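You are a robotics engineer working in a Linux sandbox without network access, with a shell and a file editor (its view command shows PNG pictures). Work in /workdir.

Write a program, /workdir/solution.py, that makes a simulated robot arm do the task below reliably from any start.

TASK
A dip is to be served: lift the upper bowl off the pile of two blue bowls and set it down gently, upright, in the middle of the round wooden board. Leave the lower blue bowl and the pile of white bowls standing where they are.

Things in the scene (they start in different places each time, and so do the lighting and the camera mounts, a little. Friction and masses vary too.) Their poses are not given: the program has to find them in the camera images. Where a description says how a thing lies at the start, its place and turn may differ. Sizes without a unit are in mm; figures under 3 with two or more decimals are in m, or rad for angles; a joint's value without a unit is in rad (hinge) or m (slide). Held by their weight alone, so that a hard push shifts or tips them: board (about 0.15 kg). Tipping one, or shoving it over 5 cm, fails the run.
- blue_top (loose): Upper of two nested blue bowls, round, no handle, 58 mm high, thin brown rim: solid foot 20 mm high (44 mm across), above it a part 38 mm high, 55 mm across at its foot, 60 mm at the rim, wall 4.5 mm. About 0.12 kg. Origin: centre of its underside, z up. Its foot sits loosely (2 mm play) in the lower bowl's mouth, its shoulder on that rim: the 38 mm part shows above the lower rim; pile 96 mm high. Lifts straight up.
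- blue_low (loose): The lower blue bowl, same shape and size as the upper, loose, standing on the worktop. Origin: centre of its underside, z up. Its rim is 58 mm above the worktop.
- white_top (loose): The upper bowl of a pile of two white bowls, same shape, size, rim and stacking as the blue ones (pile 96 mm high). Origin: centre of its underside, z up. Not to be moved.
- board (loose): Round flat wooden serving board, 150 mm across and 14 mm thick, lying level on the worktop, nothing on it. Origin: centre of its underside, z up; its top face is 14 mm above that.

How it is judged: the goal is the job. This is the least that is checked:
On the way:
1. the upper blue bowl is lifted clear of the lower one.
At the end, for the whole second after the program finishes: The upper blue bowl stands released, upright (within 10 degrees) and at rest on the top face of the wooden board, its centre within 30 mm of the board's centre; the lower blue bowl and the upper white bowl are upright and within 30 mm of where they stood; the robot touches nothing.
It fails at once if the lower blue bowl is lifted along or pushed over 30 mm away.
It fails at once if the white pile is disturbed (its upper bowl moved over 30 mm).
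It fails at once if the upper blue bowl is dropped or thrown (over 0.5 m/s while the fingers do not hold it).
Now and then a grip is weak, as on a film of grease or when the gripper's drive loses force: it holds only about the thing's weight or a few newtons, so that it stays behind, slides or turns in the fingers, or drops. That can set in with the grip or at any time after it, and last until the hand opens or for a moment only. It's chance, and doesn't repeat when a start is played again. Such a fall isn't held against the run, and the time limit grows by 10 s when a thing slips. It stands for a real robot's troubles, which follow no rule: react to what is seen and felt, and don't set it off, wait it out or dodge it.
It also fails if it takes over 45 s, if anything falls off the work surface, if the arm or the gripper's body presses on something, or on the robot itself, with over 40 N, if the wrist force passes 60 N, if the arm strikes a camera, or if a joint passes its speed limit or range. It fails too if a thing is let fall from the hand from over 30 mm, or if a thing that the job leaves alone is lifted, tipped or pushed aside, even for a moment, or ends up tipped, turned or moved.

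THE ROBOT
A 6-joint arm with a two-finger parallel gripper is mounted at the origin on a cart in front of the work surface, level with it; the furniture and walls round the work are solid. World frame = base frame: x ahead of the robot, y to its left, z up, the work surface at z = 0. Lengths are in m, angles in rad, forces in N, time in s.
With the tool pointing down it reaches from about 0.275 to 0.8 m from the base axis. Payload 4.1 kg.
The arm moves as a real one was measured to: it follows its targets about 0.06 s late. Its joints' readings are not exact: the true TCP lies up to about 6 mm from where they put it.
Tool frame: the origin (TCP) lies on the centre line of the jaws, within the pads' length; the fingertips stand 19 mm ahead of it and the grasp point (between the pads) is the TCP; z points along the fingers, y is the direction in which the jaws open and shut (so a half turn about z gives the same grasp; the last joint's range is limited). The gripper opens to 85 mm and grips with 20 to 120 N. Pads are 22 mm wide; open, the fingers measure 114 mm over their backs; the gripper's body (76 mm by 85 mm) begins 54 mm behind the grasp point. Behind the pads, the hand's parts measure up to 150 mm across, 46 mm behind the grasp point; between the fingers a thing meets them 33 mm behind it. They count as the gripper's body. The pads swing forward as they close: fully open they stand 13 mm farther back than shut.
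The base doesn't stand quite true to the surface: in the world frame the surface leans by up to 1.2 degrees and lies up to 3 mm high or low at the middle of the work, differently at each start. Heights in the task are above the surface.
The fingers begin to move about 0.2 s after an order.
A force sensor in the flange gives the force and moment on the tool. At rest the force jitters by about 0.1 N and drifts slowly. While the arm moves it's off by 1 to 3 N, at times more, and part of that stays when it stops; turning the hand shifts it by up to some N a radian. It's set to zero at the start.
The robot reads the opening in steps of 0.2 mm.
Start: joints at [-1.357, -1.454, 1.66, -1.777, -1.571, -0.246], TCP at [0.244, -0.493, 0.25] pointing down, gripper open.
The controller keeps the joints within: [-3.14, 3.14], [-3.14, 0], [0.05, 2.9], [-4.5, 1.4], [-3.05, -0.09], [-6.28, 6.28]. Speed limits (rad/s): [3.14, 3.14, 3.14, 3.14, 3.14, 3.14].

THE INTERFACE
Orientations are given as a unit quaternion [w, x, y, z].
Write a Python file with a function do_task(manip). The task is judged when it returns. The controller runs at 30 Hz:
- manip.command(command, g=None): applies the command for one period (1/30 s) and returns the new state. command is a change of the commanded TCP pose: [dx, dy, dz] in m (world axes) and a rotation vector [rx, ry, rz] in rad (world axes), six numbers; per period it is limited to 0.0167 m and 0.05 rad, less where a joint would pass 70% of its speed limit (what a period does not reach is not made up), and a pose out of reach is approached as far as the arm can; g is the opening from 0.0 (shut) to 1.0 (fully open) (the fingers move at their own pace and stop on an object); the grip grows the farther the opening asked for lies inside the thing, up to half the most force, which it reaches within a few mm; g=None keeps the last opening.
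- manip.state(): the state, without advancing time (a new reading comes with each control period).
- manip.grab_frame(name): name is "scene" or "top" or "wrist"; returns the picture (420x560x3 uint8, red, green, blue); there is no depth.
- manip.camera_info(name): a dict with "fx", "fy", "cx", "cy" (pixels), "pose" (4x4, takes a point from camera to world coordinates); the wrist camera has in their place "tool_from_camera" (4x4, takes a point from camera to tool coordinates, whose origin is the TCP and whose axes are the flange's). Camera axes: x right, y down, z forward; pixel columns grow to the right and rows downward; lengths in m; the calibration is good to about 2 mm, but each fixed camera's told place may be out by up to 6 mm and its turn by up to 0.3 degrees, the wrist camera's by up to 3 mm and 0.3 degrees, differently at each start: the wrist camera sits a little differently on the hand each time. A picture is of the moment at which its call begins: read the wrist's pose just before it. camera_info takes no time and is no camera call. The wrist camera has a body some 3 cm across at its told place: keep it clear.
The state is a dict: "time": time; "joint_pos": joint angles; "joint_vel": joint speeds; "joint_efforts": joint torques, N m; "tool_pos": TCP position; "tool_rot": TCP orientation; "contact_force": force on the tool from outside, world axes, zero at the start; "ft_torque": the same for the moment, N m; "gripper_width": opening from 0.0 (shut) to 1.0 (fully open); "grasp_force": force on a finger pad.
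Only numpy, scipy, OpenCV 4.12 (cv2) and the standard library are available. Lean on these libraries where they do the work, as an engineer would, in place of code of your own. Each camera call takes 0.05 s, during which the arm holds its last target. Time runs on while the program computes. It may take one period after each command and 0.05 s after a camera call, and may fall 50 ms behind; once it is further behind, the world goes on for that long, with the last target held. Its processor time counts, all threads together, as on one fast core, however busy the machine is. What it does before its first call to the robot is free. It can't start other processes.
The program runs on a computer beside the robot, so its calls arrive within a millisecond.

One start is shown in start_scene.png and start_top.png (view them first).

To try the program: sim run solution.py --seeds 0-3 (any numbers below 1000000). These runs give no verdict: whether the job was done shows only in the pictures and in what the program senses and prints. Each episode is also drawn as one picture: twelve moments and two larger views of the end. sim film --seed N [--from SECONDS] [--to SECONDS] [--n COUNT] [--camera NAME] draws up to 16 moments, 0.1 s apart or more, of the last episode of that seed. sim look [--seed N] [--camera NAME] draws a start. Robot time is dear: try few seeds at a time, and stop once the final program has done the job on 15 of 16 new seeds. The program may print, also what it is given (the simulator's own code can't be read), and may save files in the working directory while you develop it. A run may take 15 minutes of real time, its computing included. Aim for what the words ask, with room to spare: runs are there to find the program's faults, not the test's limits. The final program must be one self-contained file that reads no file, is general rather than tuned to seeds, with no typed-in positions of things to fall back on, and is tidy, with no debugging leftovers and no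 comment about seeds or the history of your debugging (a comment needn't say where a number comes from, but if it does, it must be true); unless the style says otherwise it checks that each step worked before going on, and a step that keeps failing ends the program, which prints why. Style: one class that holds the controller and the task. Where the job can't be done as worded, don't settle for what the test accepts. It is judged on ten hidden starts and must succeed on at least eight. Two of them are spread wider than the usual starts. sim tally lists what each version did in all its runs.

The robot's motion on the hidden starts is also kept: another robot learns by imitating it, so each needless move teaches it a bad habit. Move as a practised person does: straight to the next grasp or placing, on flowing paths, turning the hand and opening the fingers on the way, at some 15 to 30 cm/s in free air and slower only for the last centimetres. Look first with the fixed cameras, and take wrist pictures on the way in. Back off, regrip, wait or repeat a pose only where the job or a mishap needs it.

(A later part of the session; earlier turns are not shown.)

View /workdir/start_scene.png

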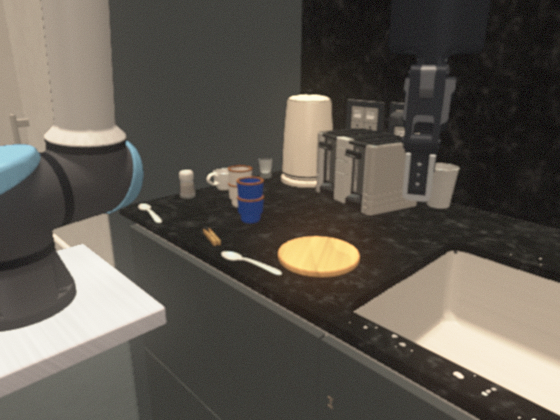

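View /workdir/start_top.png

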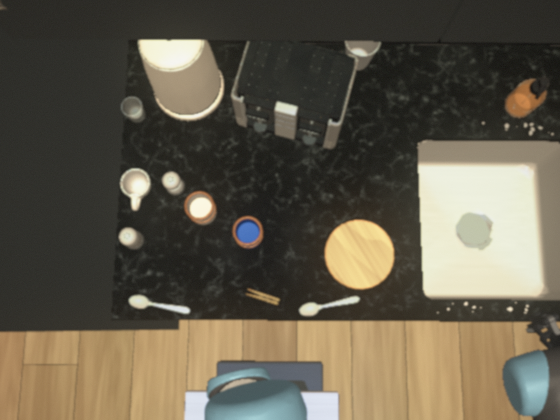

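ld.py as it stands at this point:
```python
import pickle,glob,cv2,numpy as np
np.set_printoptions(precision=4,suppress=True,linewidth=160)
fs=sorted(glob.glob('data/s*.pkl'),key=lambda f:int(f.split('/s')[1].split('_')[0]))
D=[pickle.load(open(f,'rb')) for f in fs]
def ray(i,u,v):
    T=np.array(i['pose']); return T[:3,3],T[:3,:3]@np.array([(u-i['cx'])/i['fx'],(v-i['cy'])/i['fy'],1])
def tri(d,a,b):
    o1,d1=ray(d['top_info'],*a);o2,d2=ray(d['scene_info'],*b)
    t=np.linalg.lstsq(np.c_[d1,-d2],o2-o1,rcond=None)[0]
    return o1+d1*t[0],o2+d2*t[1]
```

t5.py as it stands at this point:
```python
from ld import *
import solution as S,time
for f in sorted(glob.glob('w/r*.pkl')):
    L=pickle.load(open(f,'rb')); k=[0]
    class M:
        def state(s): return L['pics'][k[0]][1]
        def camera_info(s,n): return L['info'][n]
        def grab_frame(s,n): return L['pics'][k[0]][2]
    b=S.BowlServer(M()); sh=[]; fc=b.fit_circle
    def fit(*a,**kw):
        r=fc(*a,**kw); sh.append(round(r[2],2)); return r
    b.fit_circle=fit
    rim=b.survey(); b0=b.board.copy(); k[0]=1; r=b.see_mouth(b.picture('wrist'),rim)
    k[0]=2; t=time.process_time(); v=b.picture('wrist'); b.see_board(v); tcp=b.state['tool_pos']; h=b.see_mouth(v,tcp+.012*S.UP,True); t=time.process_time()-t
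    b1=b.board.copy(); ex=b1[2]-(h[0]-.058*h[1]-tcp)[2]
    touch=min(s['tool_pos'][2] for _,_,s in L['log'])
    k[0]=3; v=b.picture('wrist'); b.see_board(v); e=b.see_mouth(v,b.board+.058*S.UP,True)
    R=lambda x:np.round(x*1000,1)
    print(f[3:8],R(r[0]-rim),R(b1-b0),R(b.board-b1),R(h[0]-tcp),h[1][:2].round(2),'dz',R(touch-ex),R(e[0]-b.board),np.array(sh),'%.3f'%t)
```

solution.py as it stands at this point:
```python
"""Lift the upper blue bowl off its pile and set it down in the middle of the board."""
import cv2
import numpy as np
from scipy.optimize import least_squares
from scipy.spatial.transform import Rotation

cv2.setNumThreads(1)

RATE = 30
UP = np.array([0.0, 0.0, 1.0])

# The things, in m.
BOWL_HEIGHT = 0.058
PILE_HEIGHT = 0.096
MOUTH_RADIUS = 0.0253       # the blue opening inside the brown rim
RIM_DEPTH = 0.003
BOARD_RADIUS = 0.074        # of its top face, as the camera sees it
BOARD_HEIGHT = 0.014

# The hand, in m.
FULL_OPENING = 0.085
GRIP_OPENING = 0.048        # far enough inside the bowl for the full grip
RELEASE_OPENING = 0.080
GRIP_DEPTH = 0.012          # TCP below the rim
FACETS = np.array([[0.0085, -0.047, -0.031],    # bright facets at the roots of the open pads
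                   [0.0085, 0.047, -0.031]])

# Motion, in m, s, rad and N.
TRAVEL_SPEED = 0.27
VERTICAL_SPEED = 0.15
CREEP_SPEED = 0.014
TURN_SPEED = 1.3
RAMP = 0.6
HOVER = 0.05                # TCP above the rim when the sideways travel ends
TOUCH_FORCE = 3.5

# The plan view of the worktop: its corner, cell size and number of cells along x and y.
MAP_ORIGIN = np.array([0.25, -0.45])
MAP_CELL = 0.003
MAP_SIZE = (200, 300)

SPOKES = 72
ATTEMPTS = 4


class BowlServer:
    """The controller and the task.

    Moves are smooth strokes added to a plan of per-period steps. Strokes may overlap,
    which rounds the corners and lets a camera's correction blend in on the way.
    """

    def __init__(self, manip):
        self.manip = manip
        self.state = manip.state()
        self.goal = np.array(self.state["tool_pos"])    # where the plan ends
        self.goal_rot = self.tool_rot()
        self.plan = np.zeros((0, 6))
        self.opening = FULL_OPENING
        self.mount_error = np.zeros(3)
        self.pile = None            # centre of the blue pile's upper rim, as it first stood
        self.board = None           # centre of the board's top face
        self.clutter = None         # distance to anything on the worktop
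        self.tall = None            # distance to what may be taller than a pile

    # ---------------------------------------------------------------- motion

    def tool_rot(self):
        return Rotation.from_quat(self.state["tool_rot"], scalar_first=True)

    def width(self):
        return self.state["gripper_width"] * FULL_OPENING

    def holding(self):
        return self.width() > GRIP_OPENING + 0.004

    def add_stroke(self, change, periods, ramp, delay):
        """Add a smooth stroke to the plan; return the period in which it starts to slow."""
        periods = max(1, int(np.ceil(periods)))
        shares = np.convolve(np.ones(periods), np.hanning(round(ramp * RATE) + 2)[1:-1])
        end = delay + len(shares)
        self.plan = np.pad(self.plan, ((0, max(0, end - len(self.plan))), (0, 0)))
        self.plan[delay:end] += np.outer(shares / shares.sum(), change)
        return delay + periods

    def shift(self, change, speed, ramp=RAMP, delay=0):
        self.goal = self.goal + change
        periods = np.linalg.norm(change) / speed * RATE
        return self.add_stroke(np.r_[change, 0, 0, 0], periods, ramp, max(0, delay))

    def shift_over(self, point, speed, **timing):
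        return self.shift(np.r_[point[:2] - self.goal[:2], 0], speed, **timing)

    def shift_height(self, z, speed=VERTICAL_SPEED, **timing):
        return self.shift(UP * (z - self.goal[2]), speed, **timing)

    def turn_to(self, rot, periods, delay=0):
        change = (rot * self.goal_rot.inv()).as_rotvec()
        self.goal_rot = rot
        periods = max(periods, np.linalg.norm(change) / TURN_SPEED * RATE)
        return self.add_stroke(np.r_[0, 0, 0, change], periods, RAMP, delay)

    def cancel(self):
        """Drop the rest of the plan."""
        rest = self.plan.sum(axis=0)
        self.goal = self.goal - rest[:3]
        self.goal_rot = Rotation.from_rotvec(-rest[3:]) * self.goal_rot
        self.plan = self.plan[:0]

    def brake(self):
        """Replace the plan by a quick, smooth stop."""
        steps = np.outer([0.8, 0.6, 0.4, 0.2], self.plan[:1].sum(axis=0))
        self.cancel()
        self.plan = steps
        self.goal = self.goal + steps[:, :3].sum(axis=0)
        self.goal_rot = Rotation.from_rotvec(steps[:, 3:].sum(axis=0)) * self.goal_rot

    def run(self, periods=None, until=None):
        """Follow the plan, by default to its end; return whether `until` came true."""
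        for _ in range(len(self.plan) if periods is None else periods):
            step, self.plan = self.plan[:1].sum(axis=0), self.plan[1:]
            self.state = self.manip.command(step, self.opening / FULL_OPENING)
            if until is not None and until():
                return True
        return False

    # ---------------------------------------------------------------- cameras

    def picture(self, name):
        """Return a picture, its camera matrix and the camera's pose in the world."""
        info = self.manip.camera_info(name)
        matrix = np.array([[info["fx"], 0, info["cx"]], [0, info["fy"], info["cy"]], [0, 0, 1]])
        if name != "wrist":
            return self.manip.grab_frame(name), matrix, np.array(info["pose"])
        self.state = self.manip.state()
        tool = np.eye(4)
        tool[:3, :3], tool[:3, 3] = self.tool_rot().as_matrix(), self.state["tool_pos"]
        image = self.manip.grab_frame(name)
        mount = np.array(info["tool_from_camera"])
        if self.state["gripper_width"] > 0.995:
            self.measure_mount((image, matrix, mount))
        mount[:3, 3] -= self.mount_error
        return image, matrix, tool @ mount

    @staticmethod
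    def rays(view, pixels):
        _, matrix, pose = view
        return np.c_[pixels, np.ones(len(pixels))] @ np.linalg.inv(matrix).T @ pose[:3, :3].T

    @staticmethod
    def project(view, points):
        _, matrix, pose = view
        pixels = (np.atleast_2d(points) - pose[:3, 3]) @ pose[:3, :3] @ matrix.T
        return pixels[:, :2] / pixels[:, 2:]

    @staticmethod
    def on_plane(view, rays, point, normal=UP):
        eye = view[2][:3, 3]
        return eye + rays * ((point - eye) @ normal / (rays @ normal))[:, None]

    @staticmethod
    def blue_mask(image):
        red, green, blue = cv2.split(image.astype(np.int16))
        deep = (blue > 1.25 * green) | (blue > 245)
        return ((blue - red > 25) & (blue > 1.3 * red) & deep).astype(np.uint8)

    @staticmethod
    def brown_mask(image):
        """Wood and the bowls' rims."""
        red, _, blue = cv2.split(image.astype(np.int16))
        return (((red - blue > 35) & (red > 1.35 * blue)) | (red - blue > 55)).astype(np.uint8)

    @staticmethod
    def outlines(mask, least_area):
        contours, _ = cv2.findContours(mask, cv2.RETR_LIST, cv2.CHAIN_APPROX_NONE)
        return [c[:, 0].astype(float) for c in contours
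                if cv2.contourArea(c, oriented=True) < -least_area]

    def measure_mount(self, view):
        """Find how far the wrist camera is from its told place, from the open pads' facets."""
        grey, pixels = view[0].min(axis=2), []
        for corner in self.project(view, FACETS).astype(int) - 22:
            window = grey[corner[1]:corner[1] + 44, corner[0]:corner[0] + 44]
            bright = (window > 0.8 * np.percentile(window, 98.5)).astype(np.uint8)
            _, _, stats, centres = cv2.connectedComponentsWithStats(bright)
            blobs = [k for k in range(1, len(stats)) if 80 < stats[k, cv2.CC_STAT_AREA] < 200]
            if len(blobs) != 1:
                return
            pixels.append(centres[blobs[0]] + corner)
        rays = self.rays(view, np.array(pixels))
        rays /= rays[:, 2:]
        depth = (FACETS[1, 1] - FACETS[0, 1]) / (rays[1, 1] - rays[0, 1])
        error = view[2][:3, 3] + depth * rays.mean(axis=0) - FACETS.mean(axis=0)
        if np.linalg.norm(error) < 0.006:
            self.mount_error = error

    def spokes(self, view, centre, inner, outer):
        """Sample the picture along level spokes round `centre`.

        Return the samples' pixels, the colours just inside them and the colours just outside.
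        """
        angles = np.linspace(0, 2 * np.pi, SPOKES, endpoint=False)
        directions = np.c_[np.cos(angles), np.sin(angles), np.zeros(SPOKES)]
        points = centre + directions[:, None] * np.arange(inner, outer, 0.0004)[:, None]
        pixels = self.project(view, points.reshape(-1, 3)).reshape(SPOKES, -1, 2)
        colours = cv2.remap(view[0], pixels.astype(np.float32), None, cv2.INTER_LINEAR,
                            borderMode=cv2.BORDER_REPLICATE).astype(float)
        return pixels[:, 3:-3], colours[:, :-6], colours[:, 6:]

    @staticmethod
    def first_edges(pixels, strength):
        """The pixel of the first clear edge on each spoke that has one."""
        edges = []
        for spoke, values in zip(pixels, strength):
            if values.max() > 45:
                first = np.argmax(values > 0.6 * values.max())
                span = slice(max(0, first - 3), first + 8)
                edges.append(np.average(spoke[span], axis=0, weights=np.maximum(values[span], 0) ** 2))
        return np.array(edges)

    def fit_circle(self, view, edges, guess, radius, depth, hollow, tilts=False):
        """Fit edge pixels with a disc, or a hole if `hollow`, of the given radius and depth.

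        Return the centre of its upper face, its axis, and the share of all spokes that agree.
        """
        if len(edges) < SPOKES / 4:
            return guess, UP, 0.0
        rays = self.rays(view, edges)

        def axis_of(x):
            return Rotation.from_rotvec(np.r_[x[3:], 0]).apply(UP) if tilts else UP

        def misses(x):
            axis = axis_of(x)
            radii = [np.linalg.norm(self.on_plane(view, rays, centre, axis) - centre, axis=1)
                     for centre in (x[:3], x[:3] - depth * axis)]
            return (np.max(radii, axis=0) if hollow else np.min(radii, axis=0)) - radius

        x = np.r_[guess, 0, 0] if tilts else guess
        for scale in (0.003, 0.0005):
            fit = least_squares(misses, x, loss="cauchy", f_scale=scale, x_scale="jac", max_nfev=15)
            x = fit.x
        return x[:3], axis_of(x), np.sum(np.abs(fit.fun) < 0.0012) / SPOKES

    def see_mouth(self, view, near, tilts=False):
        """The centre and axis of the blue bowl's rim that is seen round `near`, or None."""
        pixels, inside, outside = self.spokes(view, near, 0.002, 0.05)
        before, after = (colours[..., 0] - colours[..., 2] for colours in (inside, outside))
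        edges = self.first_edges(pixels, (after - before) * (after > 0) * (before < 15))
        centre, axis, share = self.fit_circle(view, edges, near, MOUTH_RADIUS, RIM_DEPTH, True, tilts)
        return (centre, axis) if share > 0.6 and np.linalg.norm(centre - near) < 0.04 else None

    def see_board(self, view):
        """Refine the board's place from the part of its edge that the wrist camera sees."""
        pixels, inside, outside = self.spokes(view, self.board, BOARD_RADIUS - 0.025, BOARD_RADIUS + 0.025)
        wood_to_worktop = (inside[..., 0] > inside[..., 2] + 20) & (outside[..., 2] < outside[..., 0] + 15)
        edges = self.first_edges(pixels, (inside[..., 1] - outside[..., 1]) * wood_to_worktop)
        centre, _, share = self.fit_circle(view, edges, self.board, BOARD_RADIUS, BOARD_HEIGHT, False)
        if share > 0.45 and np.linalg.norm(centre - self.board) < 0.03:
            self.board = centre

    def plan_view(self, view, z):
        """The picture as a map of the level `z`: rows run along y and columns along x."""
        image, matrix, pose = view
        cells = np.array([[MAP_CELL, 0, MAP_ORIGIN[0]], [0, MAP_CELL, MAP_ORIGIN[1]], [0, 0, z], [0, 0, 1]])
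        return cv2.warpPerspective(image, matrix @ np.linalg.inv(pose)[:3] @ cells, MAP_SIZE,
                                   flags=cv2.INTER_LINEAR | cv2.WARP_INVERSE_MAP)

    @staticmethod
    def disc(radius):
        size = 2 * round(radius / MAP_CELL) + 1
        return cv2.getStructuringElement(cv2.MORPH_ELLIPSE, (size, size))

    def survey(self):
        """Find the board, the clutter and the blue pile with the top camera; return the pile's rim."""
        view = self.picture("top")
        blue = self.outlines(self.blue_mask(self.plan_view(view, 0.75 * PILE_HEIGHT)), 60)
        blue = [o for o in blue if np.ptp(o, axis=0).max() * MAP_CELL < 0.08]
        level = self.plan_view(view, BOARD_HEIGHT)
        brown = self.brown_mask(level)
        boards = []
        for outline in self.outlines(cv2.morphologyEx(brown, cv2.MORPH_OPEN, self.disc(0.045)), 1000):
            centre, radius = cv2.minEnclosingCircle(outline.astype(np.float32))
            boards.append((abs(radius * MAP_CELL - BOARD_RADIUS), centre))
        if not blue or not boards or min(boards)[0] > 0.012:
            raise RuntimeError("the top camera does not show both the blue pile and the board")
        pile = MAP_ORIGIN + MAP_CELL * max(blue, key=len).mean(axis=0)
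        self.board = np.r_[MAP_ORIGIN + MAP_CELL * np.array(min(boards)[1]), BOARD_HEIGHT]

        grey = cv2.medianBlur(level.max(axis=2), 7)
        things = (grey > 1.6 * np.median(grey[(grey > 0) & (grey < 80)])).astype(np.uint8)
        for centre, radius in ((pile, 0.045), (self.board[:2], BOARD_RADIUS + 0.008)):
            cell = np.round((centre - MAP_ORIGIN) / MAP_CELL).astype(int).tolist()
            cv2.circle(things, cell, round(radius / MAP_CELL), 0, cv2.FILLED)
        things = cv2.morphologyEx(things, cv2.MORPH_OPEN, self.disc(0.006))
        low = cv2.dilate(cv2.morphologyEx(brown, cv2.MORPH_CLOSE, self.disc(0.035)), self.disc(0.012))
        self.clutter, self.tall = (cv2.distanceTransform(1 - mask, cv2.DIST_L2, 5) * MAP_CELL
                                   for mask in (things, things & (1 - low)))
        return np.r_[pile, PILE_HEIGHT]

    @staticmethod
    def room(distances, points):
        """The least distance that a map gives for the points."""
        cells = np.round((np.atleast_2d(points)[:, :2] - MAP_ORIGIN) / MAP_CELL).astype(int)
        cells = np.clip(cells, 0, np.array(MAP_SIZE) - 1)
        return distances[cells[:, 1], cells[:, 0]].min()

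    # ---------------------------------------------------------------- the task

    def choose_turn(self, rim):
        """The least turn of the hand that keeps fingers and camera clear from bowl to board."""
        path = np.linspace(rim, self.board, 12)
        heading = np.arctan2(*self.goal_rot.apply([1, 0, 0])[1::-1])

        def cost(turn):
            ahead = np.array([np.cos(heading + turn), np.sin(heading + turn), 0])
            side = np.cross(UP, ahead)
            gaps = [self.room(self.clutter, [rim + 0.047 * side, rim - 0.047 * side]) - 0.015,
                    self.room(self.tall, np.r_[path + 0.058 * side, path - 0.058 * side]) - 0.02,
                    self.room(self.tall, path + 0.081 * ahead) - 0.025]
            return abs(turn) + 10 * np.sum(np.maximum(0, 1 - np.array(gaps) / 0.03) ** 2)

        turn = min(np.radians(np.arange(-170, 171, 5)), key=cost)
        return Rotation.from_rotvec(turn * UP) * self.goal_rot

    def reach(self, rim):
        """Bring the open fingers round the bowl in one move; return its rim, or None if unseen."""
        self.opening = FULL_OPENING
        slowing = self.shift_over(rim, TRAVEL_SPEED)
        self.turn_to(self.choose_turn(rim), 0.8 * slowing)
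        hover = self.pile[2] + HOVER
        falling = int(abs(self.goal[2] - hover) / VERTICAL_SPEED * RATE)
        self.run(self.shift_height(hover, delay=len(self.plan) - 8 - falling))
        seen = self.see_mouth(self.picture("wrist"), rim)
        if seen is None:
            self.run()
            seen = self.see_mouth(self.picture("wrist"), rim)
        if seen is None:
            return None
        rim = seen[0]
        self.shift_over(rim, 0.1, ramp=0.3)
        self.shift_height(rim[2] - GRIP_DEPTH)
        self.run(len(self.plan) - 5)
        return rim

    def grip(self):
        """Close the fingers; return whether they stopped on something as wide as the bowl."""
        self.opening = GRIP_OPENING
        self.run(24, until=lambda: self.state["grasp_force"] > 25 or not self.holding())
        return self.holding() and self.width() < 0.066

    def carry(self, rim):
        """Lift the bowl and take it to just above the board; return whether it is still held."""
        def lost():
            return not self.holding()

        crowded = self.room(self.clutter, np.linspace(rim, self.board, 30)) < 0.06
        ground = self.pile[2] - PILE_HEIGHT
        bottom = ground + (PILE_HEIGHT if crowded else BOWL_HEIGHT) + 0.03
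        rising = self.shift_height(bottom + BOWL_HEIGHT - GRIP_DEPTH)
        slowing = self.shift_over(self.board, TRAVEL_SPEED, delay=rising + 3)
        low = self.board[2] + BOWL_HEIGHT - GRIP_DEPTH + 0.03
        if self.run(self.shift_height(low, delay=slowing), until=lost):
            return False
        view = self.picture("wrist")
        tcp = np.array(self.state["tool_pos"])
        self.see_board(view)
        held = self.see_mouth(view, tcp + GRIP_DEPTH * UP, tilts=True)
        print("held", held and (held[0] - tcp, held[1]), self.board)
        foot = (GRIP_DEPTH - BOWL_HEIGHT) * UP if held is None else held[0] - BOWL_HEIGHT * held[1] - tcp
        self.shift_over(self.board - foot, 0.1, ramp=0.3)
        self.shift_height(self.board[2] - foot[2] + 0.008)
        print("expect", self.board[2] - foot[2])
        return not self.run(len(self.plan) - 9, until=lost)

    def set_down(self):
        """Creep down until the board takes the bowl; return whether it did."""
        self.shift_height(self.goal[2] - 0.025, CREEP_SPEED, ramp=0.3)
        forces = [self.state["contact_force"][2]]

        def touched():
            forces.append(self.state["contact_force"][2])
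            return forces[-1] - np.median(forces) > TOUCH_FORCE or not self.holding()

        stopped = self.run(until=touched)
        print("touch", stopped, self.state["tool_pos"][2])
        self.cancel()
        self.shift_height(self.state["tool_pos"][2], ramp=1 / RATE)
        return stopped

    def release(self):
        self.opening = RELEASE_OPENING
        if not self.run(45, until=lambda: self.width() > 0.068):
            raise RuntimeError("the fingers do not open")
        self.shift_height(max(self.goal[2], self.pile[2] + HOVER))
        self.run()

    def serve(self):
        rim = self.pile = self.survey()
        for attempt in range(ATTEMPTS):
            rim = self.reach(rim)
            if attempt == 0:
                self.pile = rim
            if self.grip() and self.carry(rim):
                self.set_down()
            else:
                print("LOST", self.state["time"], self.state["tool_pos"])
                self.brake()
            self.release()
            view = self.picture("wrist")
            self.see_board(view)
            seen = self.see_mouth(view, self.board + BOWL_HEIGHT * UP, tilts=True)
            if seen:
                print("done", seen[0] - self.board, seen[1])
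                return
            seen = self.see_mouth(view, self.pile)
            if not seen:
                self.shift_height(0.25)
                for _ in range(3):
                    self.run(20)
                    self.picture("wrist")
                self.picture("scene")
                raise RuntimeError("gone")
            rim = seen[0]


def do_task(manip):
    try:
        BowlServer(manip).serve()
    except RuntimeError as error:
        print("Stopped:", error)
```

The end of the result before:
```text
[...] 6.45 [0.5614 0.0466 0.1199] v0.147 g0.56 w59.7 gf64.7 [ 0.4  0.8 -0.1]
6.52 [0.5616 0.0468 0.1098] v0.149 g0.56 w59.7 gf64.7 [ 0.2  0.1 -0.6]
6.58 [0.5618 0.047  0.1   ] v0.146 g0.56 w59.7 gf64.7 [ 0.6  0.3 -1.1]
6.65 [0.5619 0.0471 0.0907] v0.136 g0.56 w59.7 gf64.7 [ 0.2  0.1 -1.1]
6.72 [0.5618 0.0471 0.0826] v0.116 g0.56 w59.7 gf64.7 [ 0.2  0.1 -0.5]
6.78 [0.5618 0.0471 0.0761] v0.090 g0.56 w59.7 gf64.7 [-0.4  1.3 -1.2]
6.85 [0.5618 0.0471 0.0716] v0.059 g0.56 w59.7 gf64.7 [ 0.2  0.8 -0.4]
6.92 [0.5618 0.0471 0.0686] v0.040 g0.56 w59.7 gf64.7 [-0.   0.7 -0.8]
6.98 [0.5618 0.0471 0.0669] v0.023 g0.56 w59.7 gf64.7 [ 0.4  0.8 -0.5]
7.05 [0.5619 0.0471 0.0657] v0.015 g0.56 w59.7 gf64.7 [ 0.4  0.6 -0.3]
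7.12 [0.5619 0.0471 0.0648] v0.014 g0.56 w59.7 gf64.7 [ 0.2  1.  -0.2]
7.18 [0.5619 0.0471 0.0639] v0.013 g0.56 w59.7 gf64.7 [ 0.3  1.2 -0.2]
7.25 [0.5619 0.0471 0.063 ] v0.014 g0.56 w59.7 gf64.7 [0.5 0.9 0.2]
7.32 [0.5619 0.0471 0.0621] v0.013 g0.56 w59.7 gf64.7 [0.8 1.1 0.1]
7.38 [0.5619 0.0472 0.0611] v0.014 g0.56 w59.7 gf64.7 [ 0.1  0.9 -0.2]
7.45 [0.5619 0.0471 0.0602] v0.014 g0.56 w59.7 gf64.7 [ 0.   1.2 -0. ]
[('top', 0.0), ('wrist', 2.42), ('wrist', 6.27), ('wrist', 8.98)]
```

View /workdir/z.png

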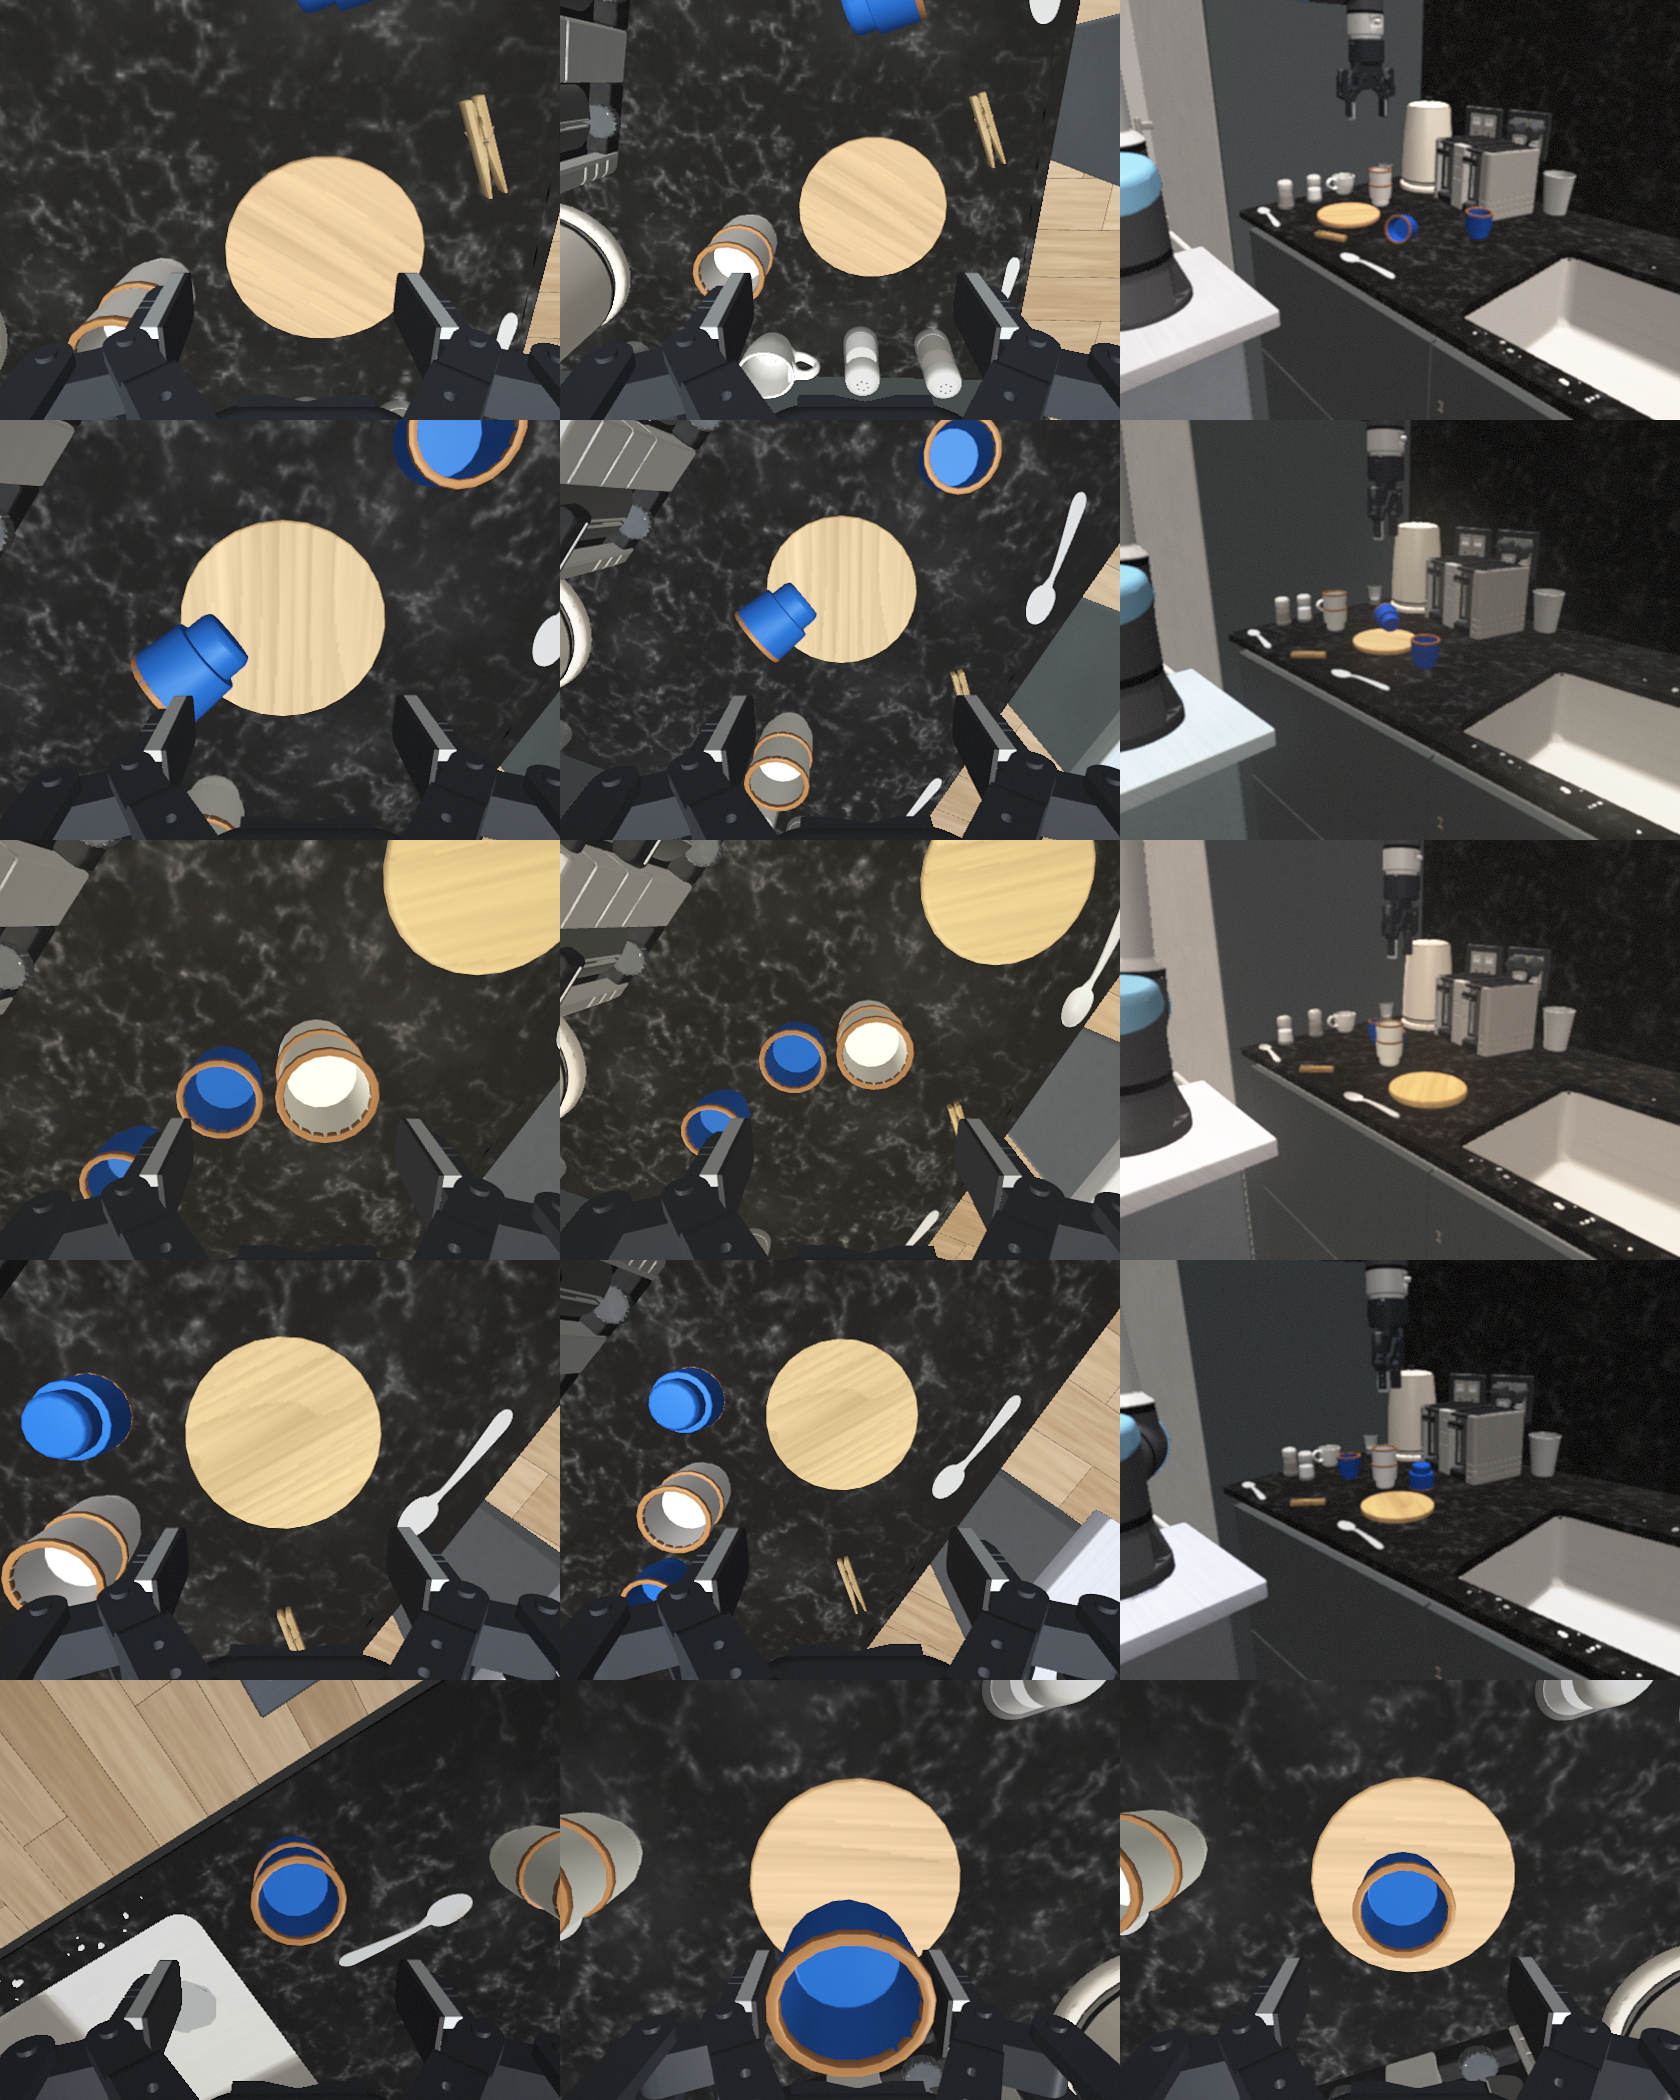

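```bash
cd /workdir; python3 t5.py 2>&1 | tail -8 | cut -c1-200; python3 - <<'E'
from ld import *
import solution as S
L=pickle.load(open('w/r98969.pkl','rb')); k=[0]
class M:
    def state(s): return L['pics'][k[0]][1]
    def camera_info(s,n): return L['info'][n]
    def grab_frame(s,n): return L['pics'][k[0]][2]
b=S.BowlServer(M()); fc=b.fit_circle
def fit(*a,**kw):
    r=fc(*a,**kw); print(len(a[1]),r); return r
b.fit_circle=fit
print(b.survey(),b.board); k[0]=1; b.picture('wrist');k[0]=2; v=b.picture('wrist'); b.see_board(v); k[0]=3;b.see_board(b.picture('wrist'))
E
```

```text
Traceback (most recent call last):
  File "/workdir/t5.py", line 19, in <module>
    print(f[3:8],R(r[0]-rim),R(b1-b0),R(b.board-b1),R(h[0]-tcp),h[1][:2].round(2),'dz',R(touch-ex),R(e[0]-b.board),np.array(sh),'%.3f'%t)
                                                                                                     ~^^^
TypeError: 'NoneType' object is not subscriptable
[ 0.3534 -0.2474  0.096 ] [0.5611 0.0465 0.014 ]
55 (array([0.5569, 0.0547, 0.2778]), array([0., 0., 1.]), np.float64(0.7638888888888888))
72 (array([0.5664, 0.0524, 0.0127]), array([0., 0., 1.]), np.float64(1.0))
```

```bash
cd /workdir; python3 - <<'E'
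s=open('solution.py').read()
s=s.replace('''        for scale in (0.003, 0.0005):
            fit = least_squares(misses, x, loss="cauchy", f_scale=scale, x_scale="jac", max_nfev=15)
''','''        span = np.array([0.05, 0.05, 0.05, 0.8, 0.8])[:len(x)]
        bounds = (x - span, x + span)
        for loss, scale in (("soft_l1", 0.001), ("cauchy", 0.0005)):
            fit = least_squares(misses, x, bounds=bounds, loss=loss, f_scale=scale, x_scale=span, max_nfev=15)
''')
s=s.replace("import least_squares","import least_squares, minimize")
s=s.replace('''PILE_HEIGHT = 0.096
''','''PILE_HEIGHT = 0.096
BOWL_PROFILE = (((0.0, 0.022), (0.020, 0.022)),     # (height, radius) of the foot's two ends
                ((0.020, 0.0275), (0.056, 0.030)))  # and of the blue wall's
FOOT_RADIUS = 0.022
RIM_RADIUS = 0.030
''')
s=s.replace('''TOUCH_FORCE = 3.5
''','''SEARCH_HEIGHT = 0.26
TOUCH_FORCE = 3.5
FIRM_GRIP = 30.0
LIGHT_GRIP = 3.0            # holds the bowl's weight but lets it swing
''')
s=s.replace('''    def add_stroke(''','''    def lost(self):
        return not self.holding()

    def firm(self):
        return self.holding() and self.state["grasp_force"] > FIRM_GRIP

    def add_stroke(''')
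s=s.replace('''    def plan_view(''','''    def see_tipped(self, view, near):
        """Match the outline of a bowl, lying or upside down, with the blue patch at `near`.

        Return the centre of its rim and its axis from foot to rim, or None.
        """
        size = 300
        corner = np.round(self.project(view, near)[0] - size / 2)
        patch = cv2.warpAffine(self.blue_mask(view[0]), np.c_[np.eye(2), -corner], (size, size))
        _, labels = cv2.connectedComponents(cv2.morphologyEx(patch, cv2.MORPH_CLOSE, np.ones((9, 9), np.uint8)))
        middle = labels[size // 2 - 20:size // 2 + 20, size // 2 - 20:size // 2 + 20]
        if not middle.any():
            return None
        patch = labels == np.bincount(middle[middle > 0]).argmax()
        angles = np.linspace(0, 2 * np.pi, 20, endpoint=False)
        ring = np.c_[np.cos(angles), np.sin(angles), np.zeros(len(angles))]
        parts = [np.vstack([radius * ring + (height - BOWL_HEIGHT / 2) * UP for height, radius in part])
                 for part in BOWL_PROFILE]

        def turn(x, pitch):
            return Rotation.from_euler("yz", [pitch, x[3]])

        def mismatch(x, pitch):
            drawn = np.zeros((size, size), np.uint8)
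            for part in parts:
                pixels = self.project(view, x[:3] + turn(x, pitch).apply(part)) - corner
                cv2.fillConvexPoly(drawn, cv2.convexHull((16 * pixels).astype(np.int32)), 1, shift=4)
            return np.count_nonzero(drawn != patch) / np.count_nonzero(patch)

        centre = self.on_plane(view, self.rays(view, [np.argwhere(patch).mean(axis=0)[::-1] + corner]), near)[0]
        starts = [(np.r_[centre, heading], np.pi / 2) for heading in angles]
        starts = sorted(starts, key=lambda start: mismatch(*start))[:3] + [(np.r_[centre, 0], np.pi)]
        steps = np.vstack([np.zeros(4), np.diag([0.004, 0.004, 0.01, 0.25])])
        fits = [(minimize(mismatch, x, (pitch,), "Nelder-Mead",
                          options={"initial_simplex": x + steps, "maxfev": 90}), pitch) for x, pitch in starts]
        best, pitch = min(fits, key=lambda fit: fit[0].fun)
        axis = turn(best.x, pitch).apply(UP)
        return (best.x[:3] + BOWL_HEIGHT / 2 * axis, axis) if best.fun < 0.15 else None

    def see_stray(self, view):
        """The place of the largest blue patch other than the lower bowl, or None."""
        middle = self.ground() + BOWL_HEIGHT / 2
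        mask = self.blue_mask(self.plan_view(view, middle))
        cell = np.round((self.pile[:2] - MAP_ORIGIN) / MAP_CELL).astype(int).tolist()
        cv2.circle(mask, cell, round(0.045 / MAP_CELL), 0, cv2.FILLED)
        patches = self.outlines(mask, 90)
        if not patches:
            return None
        return np.r_[MAP_ORIGIN + MAP_CELL * max(patches, key=len).mean(axis=0), middle]

    def plan_view(''')
a=s.index("    def choose_turn("); b=s.index("def do_task")
s=s[:a]+'''    def ground(self):
        return self.pile[2] - PILE_HEIGHT

    def hover_height(self):
        return self.pile[2] + HOVER

    def on_pile(self, rim):
        return np.linalg.norm((rim - self.pile)[:2]) < 0.03 and rim[2] > self.pile[2] - 0.018

    def free_room(self, points, rim):
        """The room round the points, counting the lower bowl unless the bowl at `rim` is still in it."""
        room = self.room(self.clutter, points)
        if self.on_pile(rim):
            return room
        offsets = (np.atleast_2d(points) - self.pile)[:, :2]
        return min(room, np.linalg.norm(offsets, axis=1).min() - RIM_RADIUS)

    def heading(self):
        x, y, _ = self.goal_rot.apply([1, 0, 0])
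        return np.arctan2(y, x)

    def choose_turn(self, rim, turns):
        """The least of the turns that keeps fingers and camera clear from the bowl to the board."""
        path = np.linspace(rim, self.board, 12)
        heading = self.heading()

        def gaps(turn):
            ahead = np.array([np.cos(heading + turn), np.sin(heading + turn), 0])
            side = np.cross(UP, ahead)
            return np.array([self.free_room([rim + 0.047 * side, rim - 0.047 * side], rim) - 0.015,
                             self.room(self.tall, np.r_[path + 0.058 * side, path - 0.058 * side]) - 0.02,
                             self.room(self.tall, path + 0.081 * ahead) - 0.025])

        turn = min(turns, key=lambda t: abs(t) + 10 * np.sum(np.maximum(0, 1 - gaps(t) / 0.03) ** 2))
        if gaps(turn)[0] < -0.005:
            raise RuntimeError("there is no room for the fingers round the bowl")
        return Rotation.from_rotvec(turn * UP) * self.goal_rot

    def reach(self, rim):
        """Bring the open fingers round the bowl in one move; return its rim, or None if unseen."""
        self.opening = FULL_OPENING
        slowing = self.shift_over(rim, TRAVEL_SPEED)
        self.turn_to(self.choose_turn(rim, np.radians(np.arange(-170, 171, 5))), 0.8 * slowing)
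        if len(self.plan) > RAMP * RATE + 3 or self.goal[2] > self.hover_height() + 0.01:
            falling = int(abs(self.goal[2] - self.hover_height()) / VERTICAL_SPEED * RATE)
            self.run(self.shift_height(self.hover_height(), delay=len(self.plan) - 8 - falling))
            seen = self.see_mouth(self.picture("wrist"), rim)
            if seen is None:
                self.run()
                seen = self.see_mouth(self.picture("wrist"), rim)
            if seen is None:
                return None
            rim = seen[0]
        self.shift_over(rim, 0.1, ramp=0.3)
        self.shift_height(rim[2] - GRIP_DEPTH)
        self.run(len(self.plan) - 5)
        return rim

    def grip(self):
        """Close the fingers; return whether they hold something as wide as the bowl firmly."""
        self.opening = GRIP_OPENING
        self.run(24, until=lambda: self.firm() or self.lost())
        return self.firm() and self.width() < 0.066

    def refuge(self, rim):
        """A place right below for a slipping bowl: where it stood, or bare worktop; else None."""
        stop = self.goal - self.plan[2:, :3].sum(axis=0)
        if np.linalg.norm((stop - rim)[:2]) < 0.003:
            return rim - BOWL_HEIGHT * UP
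        to_board, to_pile = (np.linalg.norm((stop - point)[:2]) for point in (self.board, self.pile))
        if to_board > BOARD_RADIUS + 0.04 and to_pile > 0.1 and self.room(self.clutter, stop) > 0.08:
            return np.r_[stop[:2], self.ground()]
        return None

    def carry(self, rim):
        """Lift the bowl, take it over the board and set it down there, or sooner if the grip fades."""
        crowded = self.free_room(np.linspace(rim, self.board, 30), rim) < 0.06
        bottom = self.ground() + (PILE_HEIGHT if crowded else BOWL_HEIGHT) + 0.03
        rising = self.shift_height(bottom + BOWL_HEIGHT - GRIP_DEPTH)
        slowing = self.shift_over(self.board, TRAVEL_SPEED, delay=rising + 3)
        periods = self.shift_height(self.board[2] + BOWL_HEIGHT - GRIP_DEPTH + 0.03, delay=slowing)
        if not self.run(periods, until=lambda: self.lost() or (not self.firm() and self.refuge(rim) is not None)):
            view = self.picture("wrist")
            self.see_board(view)
            self.set_down(self.board, view)
        elif self.holding():
            print("The grip is fading: setting the bowl down to take it again.")
            spot = self.refuge(rim)
            self.brake()
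            self.run()
            self.set_down(spot, self.picture("wrist"))

    def see_foot(self, view):
        """The held bowl's underside relative to the TCP, at the level of its lowest edge; or None."""
        tcp = np.array(self.state["tool_pos"])
        seen = self.see_mouth(view, tcp + GRIP_DEPTH * UP, tilts=True)
        if seen is None:
            return None
        rim, axis = seen
        return rim - BOWL_HEIGHT * axis - FOOT_RADIUS * np.linalg.norm(axis[:2]) * UP - tcp

    def set_down(self, spot, view):
        """Lower the bowl onto the spot, creeping the last millimetres until it is felt to stand."""
        foot = self.see_foot(view)
        margin = 0.005 if foot is not None else 0.02
        if foot is None:
            foot = (GRIP_DEPTH - BOWL_HEIGHT) * UP
        if np.linalg.norm((spot - foot - self.goal)[:2]) > 0.001:
            self.shift_over(spot - foot, 0.1, ramp=0.3)
        speed = VERTICAL_SPEED if self.firm() else VERTICAL_SPEED / 2
        self.shift_height(min(self.goal[2], spot[2] - foot[2] + margin), speed)
        self.shift_height(spot[2] - foot[2] - 0.01, CREEP_SPEED, ramp=0.3, delay=len(self.plan) - 9)
        was_firm, forces = self.firm(), []

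        def touched():
            forces.append(self.state["contact_force"][2])
            return forces[-1] - np.median(forces[-12:]) > TOUCH_FORCE

        stopped = self.run(until=lambda: touched() or self.lost() or (was_firm and not self.firm()))
        if stopped and self.holding() and was_firm and not self.firm():
            self.brake()
            self.run()
            return self.set_down(spot, self.picture("wrist"))
        self.cancel()
        self.shift_height(self.state["tool_pos"][2], ramp=1 / RATE)
        if not stopped:
            foot = self.see_foot(self.picture("wrist"))
            if foot is None or self.goal[2] + foot[2] > spot[2] + 0.006:
                raise RuntimeError("the bowl is neither felt nor seen to stand, so it is not let go")

    def let_go(self):
        """Open the fingers and rise clear of the piles."""
        self.opening = RELEASE_OPENING
        if self.lost():
            print("The bowl slipped out of the fingers.")
            self.brake()
        elif not self.run(45, until=lambda: self.width() > 0.068):
            raise RuntimeError("the fingers do not open")
        self.shift_height(max(self.goal[2], self.hover_height()))
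        self.run()

    def see_bowl(self, near):
        """The rim and axis of the bowl whose middle is about `near`, once it is at rest; or None."""
        last = None
        for _ in range(8):
            view = self.picture("wrist")
            seen = self.see_mouth(view, near + BOWL_HEIGHT / 2 * UP, tilts=True) or self.see_tipped(view, near)
            if seen is None or (last is not None and np.linalg.norm(seen[0] - last[0]) < 0.004):
                return seen
            last, near = seen, seen[0] - BOWL_HEIGHT / 2 * seen[1]
            self.run(5)
        return None

    def find_bowl(self):
        """Return the rim and axis of the upper bowl: on the board, on the pile or wherever it fell."""
        view = self.picture("wrist")
        self.see_board(view)
        for rim in (self.board + BOWL_HEIGHT * UP, self.pile):
            seen = self.see_mouth(view, rim, tilts=True)
            if seen is not None and seen[0][2] > rim[2] - 0.018:
                return seen
        for lookout in (self.goal, self.board, self.pile, None):
            for _ in range(2):
                stray = self.see_stray(self.picture("wrist"))
                if stray is None:
                    stray = self.see_stray(self.picture("top"))
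                if stray is None:
                    break
                self.look_at(stray)
                seen = self.see_bowl(stray)
                if seen is not None:
                    return seen
            if lookout is not None:
                self.shift(np.r_[lookout[:2], SEARCH_HEIGHT] - self.goal, TRAVEL_SPEED)
                self.run()
        raise RuntimeError("the upper bowl cannot be found")

    def look_at(self, point):
        """Hover over the point, higher if tall things stand near."""
        near_tall = self.room(self.tall, np.linspace(self.goal, point, 20)) < 0.11
        rising = self.shift_height(self.hover_height() + (0.03 if near_tall else 0))
        self.shift_over(point, TRAVEL_SPEED, delay=rising)
        self.run(len(self.plan) + 2)

    def stand_up(self, rim, axis):
        """Pinch a lying bowl lightly at its rim and raise it, so that it swings onto its foot."""
        turn = (np.arctan2(axis[1], axis[0]) - self.heading()) % np.pi
        rot = self.choose_turn(rim, (turn, turn - np.pi))
        side = rot.apply([0, 1, 0])
        if self.room(self.clutter, [rim + 0.06 * side, rim - 0.06 * side]) < 0.015:
            raise RuntimeError("the bowl lies too near other things to be stood up")
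        self.opening = FULL_OPENING
        self.turn_to(rot, self.shift_over(rim - 0.003 * axis, TRAVEL_SPEED))
        self.shift_height(max(rim[2], self.ground() + RIM_RADIUS), delay=len(self.plan) - 10)
        self.run(len(self.plan) - 10)
        self.opening = 2 * RIM_RADIUS + 0.004
        self.run(len(self.plan) + 4)
        while self.state["grasp_force"] < LIGHT_GRIP and self.holding():
            self.opening -= 0.0004
            self.run(7)
        self.shift_height(self.goal[2] + 0.045, 0.06)
        self.shift(-0.02 * axis, 0.03)
        self.run(len(self.plan) + 5)
        view = self.picture("wrist")
        print("swung", self.see_mouth(view, np.array(self.state["tool_pos"]), True), self.goal, self.opening, self.state["grasp_force"])
        self.shift_height(self.goal[2] - 0.02, 0.03)
        self.run()
        self.picture("wrist")

    def serve(self):
        rim = self.pile = self.survey()
        axis = UP
        for attempt in range(ATTEMPTS):
            if axis[2] < -0.5:
                raise RuntimeError("the bowl fell upside down and cannot be turned over")
            if axis[2] < 0.5:
                self.stand_up(rim, axis)
            else:
                rim = self.reach(rim)
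                if rim is not None:
                    if attempt == 0:
                        self.pile = rim
                    if self.grip():
                        self.carry(rim)
            self.let_go()
            rim, axis = self.find_bowl()
            miss = rim - BOWL_HEIGHT * axis - self.board
            print("found", rim, axis, miss)
            if np.linalg.norm(miss) < 0.012 and axis[2] > np.cos(np.radians(8)):
                print(f"The bowl stands {1000 * np.linalg.norm(miss[:2]):.0f} mm from the middle of the board.")
                return
        raise RuntimeError(f"the bowl is not on the board after {ATTEMPTS} attempts")


'''+s[b:]
open('solution.py','w').write(s)
E
sed -i 's/e=b.see_mouth(v,b.board+.058\*S.UP,True)/e=b.see_mouth(v,b.board+.058*S.UP,True) or (b.board,0)/; s/^    L=pickle.load(open(f,.rb.)); k=\[0\]/&\n    if len(L["pics"])!=4: continue/' t5.py; python3 t5.py | cut -c1-200
cat > t6.py <<'E'
from ld import *
import solution as S,time
for key,js in (('08401',[-2]),('00398',[-5,-2]),('11673',[-5,-2]),('91422',[-5,-2])):
  L=pickle.load(open('w/r%s.pkl'%key,'rb')); k=[0]
  class M:
    def state(s): return L['pics'][k[0]][1]
    def camera_info(s,n): return L['info'][n]
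    def grab_frame(s,n): return L['pics'][k[0]][2]
  b=S.BowlServer(M()); b.pile=b.survey(); k[0]=1; b.pile=b.see_mouth(b.picture('wrist'),b.pile)[0]
  for j in js:
    k[0]=j; v=b.picture('wrist'); p=b.see_stray(v); t=time.process_time()
    print(key,p,p is not None and (b.see_mouth(v,p+.029*S.UP,True),b.see_tipped(v,p)),time.process_time()-t)
E
python3 t6.py
```

```text
10948 [-5.1  4.7 -0.9] [ 0.9  5.4 -0.1] [-0.2  0.7  0.1] [ 0.2 -0.2 11.3] [0.01 0.01] dz 0.6 [-0.2 -0.1 57.8] [1.   0.78 0.97 1.   1.  ] 0.053
16885 [-5.3 -3.1  1.1] [ 0.3  0.2 -4.2] [0.1 0.1 1.9] [-0.4 -0.6 11.4] [-0.   -0.01] dz 1.8 [-0.2 -0.4 57.6] [0.94 0.75 0.89 1.   0.94] 0.029
18944 [ 1.5  3.8 -3.1] [ 3.   3.5 -1.3] [ 0.4  0.1 -0.4] [-0.   0.2  9. ] [ 0.   -0.01] dz -0.5 [-1.  -1.  57.5] [0.99 0.72 0.9  1.   0.93] 0.029
31155 [-9.2  0.4  1. ] [-10.4  -1.2   1. ] [-0.1 -0.   0.4] [0.  0.8 8.8] [0.02 0.  ] dz 0.4 [ 0.   0.  57.7] [0.94 0.74 0.9  1.   0.92] 0.028
32437 [ 3.8  2.8 -7.3] [ 9.1  0.2 -3.1] [-0.7  1.9 -0.7] [ 0.6 -1.  12.5] [0.   0.01] dz -0.1 [-0.7 -1.8 58.3] [0.96 0.79 0.93 1.   0.99] 0.028
37299 [ 0.8 -1.2  3.4] [ 6.5 -0.9  3.2] [-0.4 -0.4  0.1] [0.3 0.2 9.9] [0.01 0.01] dz 0.6 [ 0.2  1.2 58.2] [0.94 0.86 0.9  1.   0.96] 0.034
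40024 [-0.6  2.4  1.5] [-0.2  0.7  2.2] [-0.1 -0.   0.6] [-0.1  0.5  8.6] [ 0.02 -0.01] dz 0.3 [-0.2  0.  57.2] [0.94 0.75 0.9  1.   0.94] 0.028
43162 [-2.6  5.3  0.4] [0.2 3.8 4.9] [0.  0.1 0.7] [-0.   0.2  8.7] [-0.   -0.02] dz 0.2 [-1.1 -0.9 57. ] [0.9  0.72 0.9  1.   0.94] 0.027
66041 [-7.9  3.5 -0.6] [-6.8  0.6 -2.5] [-0.  -0.1  0.5] [ 0.3  0.2 10.8] [0.01 0.01] dz 1.4 [ 2.5 -2.7 58.4] [1.   0.75 0.99 1.   1.  ] 0.027
87817 [-3.5  5.2  1. ] [-0.3  3.3  3. ] [-0.1  0.  -0.2] [ 0.7  0.2 10.7] [ 0.02 -0.  ] dz 0.4 [ 1.7  0.5 57.7] [0.99 0.72 0.93 1.   0.94] 0.024
98866 [-1.   0.3  0.3] [-0.1 -0.5 -1.3] [ 0.1 -0.  -0.1] [0.1 0.1 9.6] [-0.01  0.01] dz 0.6 [-1.6  1.1 58. ] [0.94 0.74 0.9  1.   0.93] 0.026
98969 [5.  7.1 3. ] [ 5.4  5.9 -1.4] [-0.1  0.   0.1] [ 0.5 -0.3 12.5] [0.02 0.01] dz 1.2 [-4.6 -5.8 58.8] [0.99 0.74 0.97 1.   0.99] 0.028
08401 [ 0.472  -0.0763  0.0297] (None, None) 0.1436265269999999
00398 [0.5671 0.0521 0.0282] (None, None) 0.16961308499999994
00398 [0.5658 0.0468 0.0282] (None, (array([0.5409, 0.0552, 0.0225]), array([-0.9703,  0.2418,  0.    ]))) 0.19139190100000003
11673 [0.5471 0.0506 0.0297] ((array([0.5491, 0.0364, 0.0593]), array([0.0034, 0.0031, 1.    ])), (array([ 0.5476,  0.0504, -0.0144]), array([ 0.,  0., -1.]))) 0.17813169699999998
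11673 [0.5474 0.0473 0.0297] ((array([0.5485, 0.0368, 0.0584]), array([ 0.0048, -0.0137,  0.9999])), (array([ 0.5468,  0.0501, -0.0208]), array([ 0.,  0., -1.]))) 0.18408645299999993
91422 [ 0.6053 -0.0467  0.0343] (None, (array([ 0.6106, -0.0402, -0.011 ]), array([ 0., -0., -1.]))) 0.0917171699999999
91422 [ 0.6045 -0.0476  0.0343] (None, (array([ 0.6107, -0.0399, -0.0158]), array([ 0., -0., -1.]))) 0.09074400299999974
```

```bash
cd /workdir; python3 - <<'E'
from ld import *
import solution as S
R=[]
for key,j in (('00398',-5),('00398',-2),('91422',-5)):
    im=pickle.load(open('w/r%s.pkl'%key,'rb'))['pics'][j][2]; m=S.BowlServer.blue_mask(im); m[:90]=0; m[290:]=0
    y,x=np.argwhere(m).mean(0).astype(int); x=max(x,75); sl=np.s_[y-75:y+75,x-75:x+75]
    R.append(np.vstack([cv2.resize(a,None,fx=3,fy=3,interpolation=0) for a in (im[sl][:,:,::-1],cv2.cvtColor(m[sl]*255,8))]))
cv2.imwrite('z.png',np.hstack(R))
E
```

View /workdir/z.png

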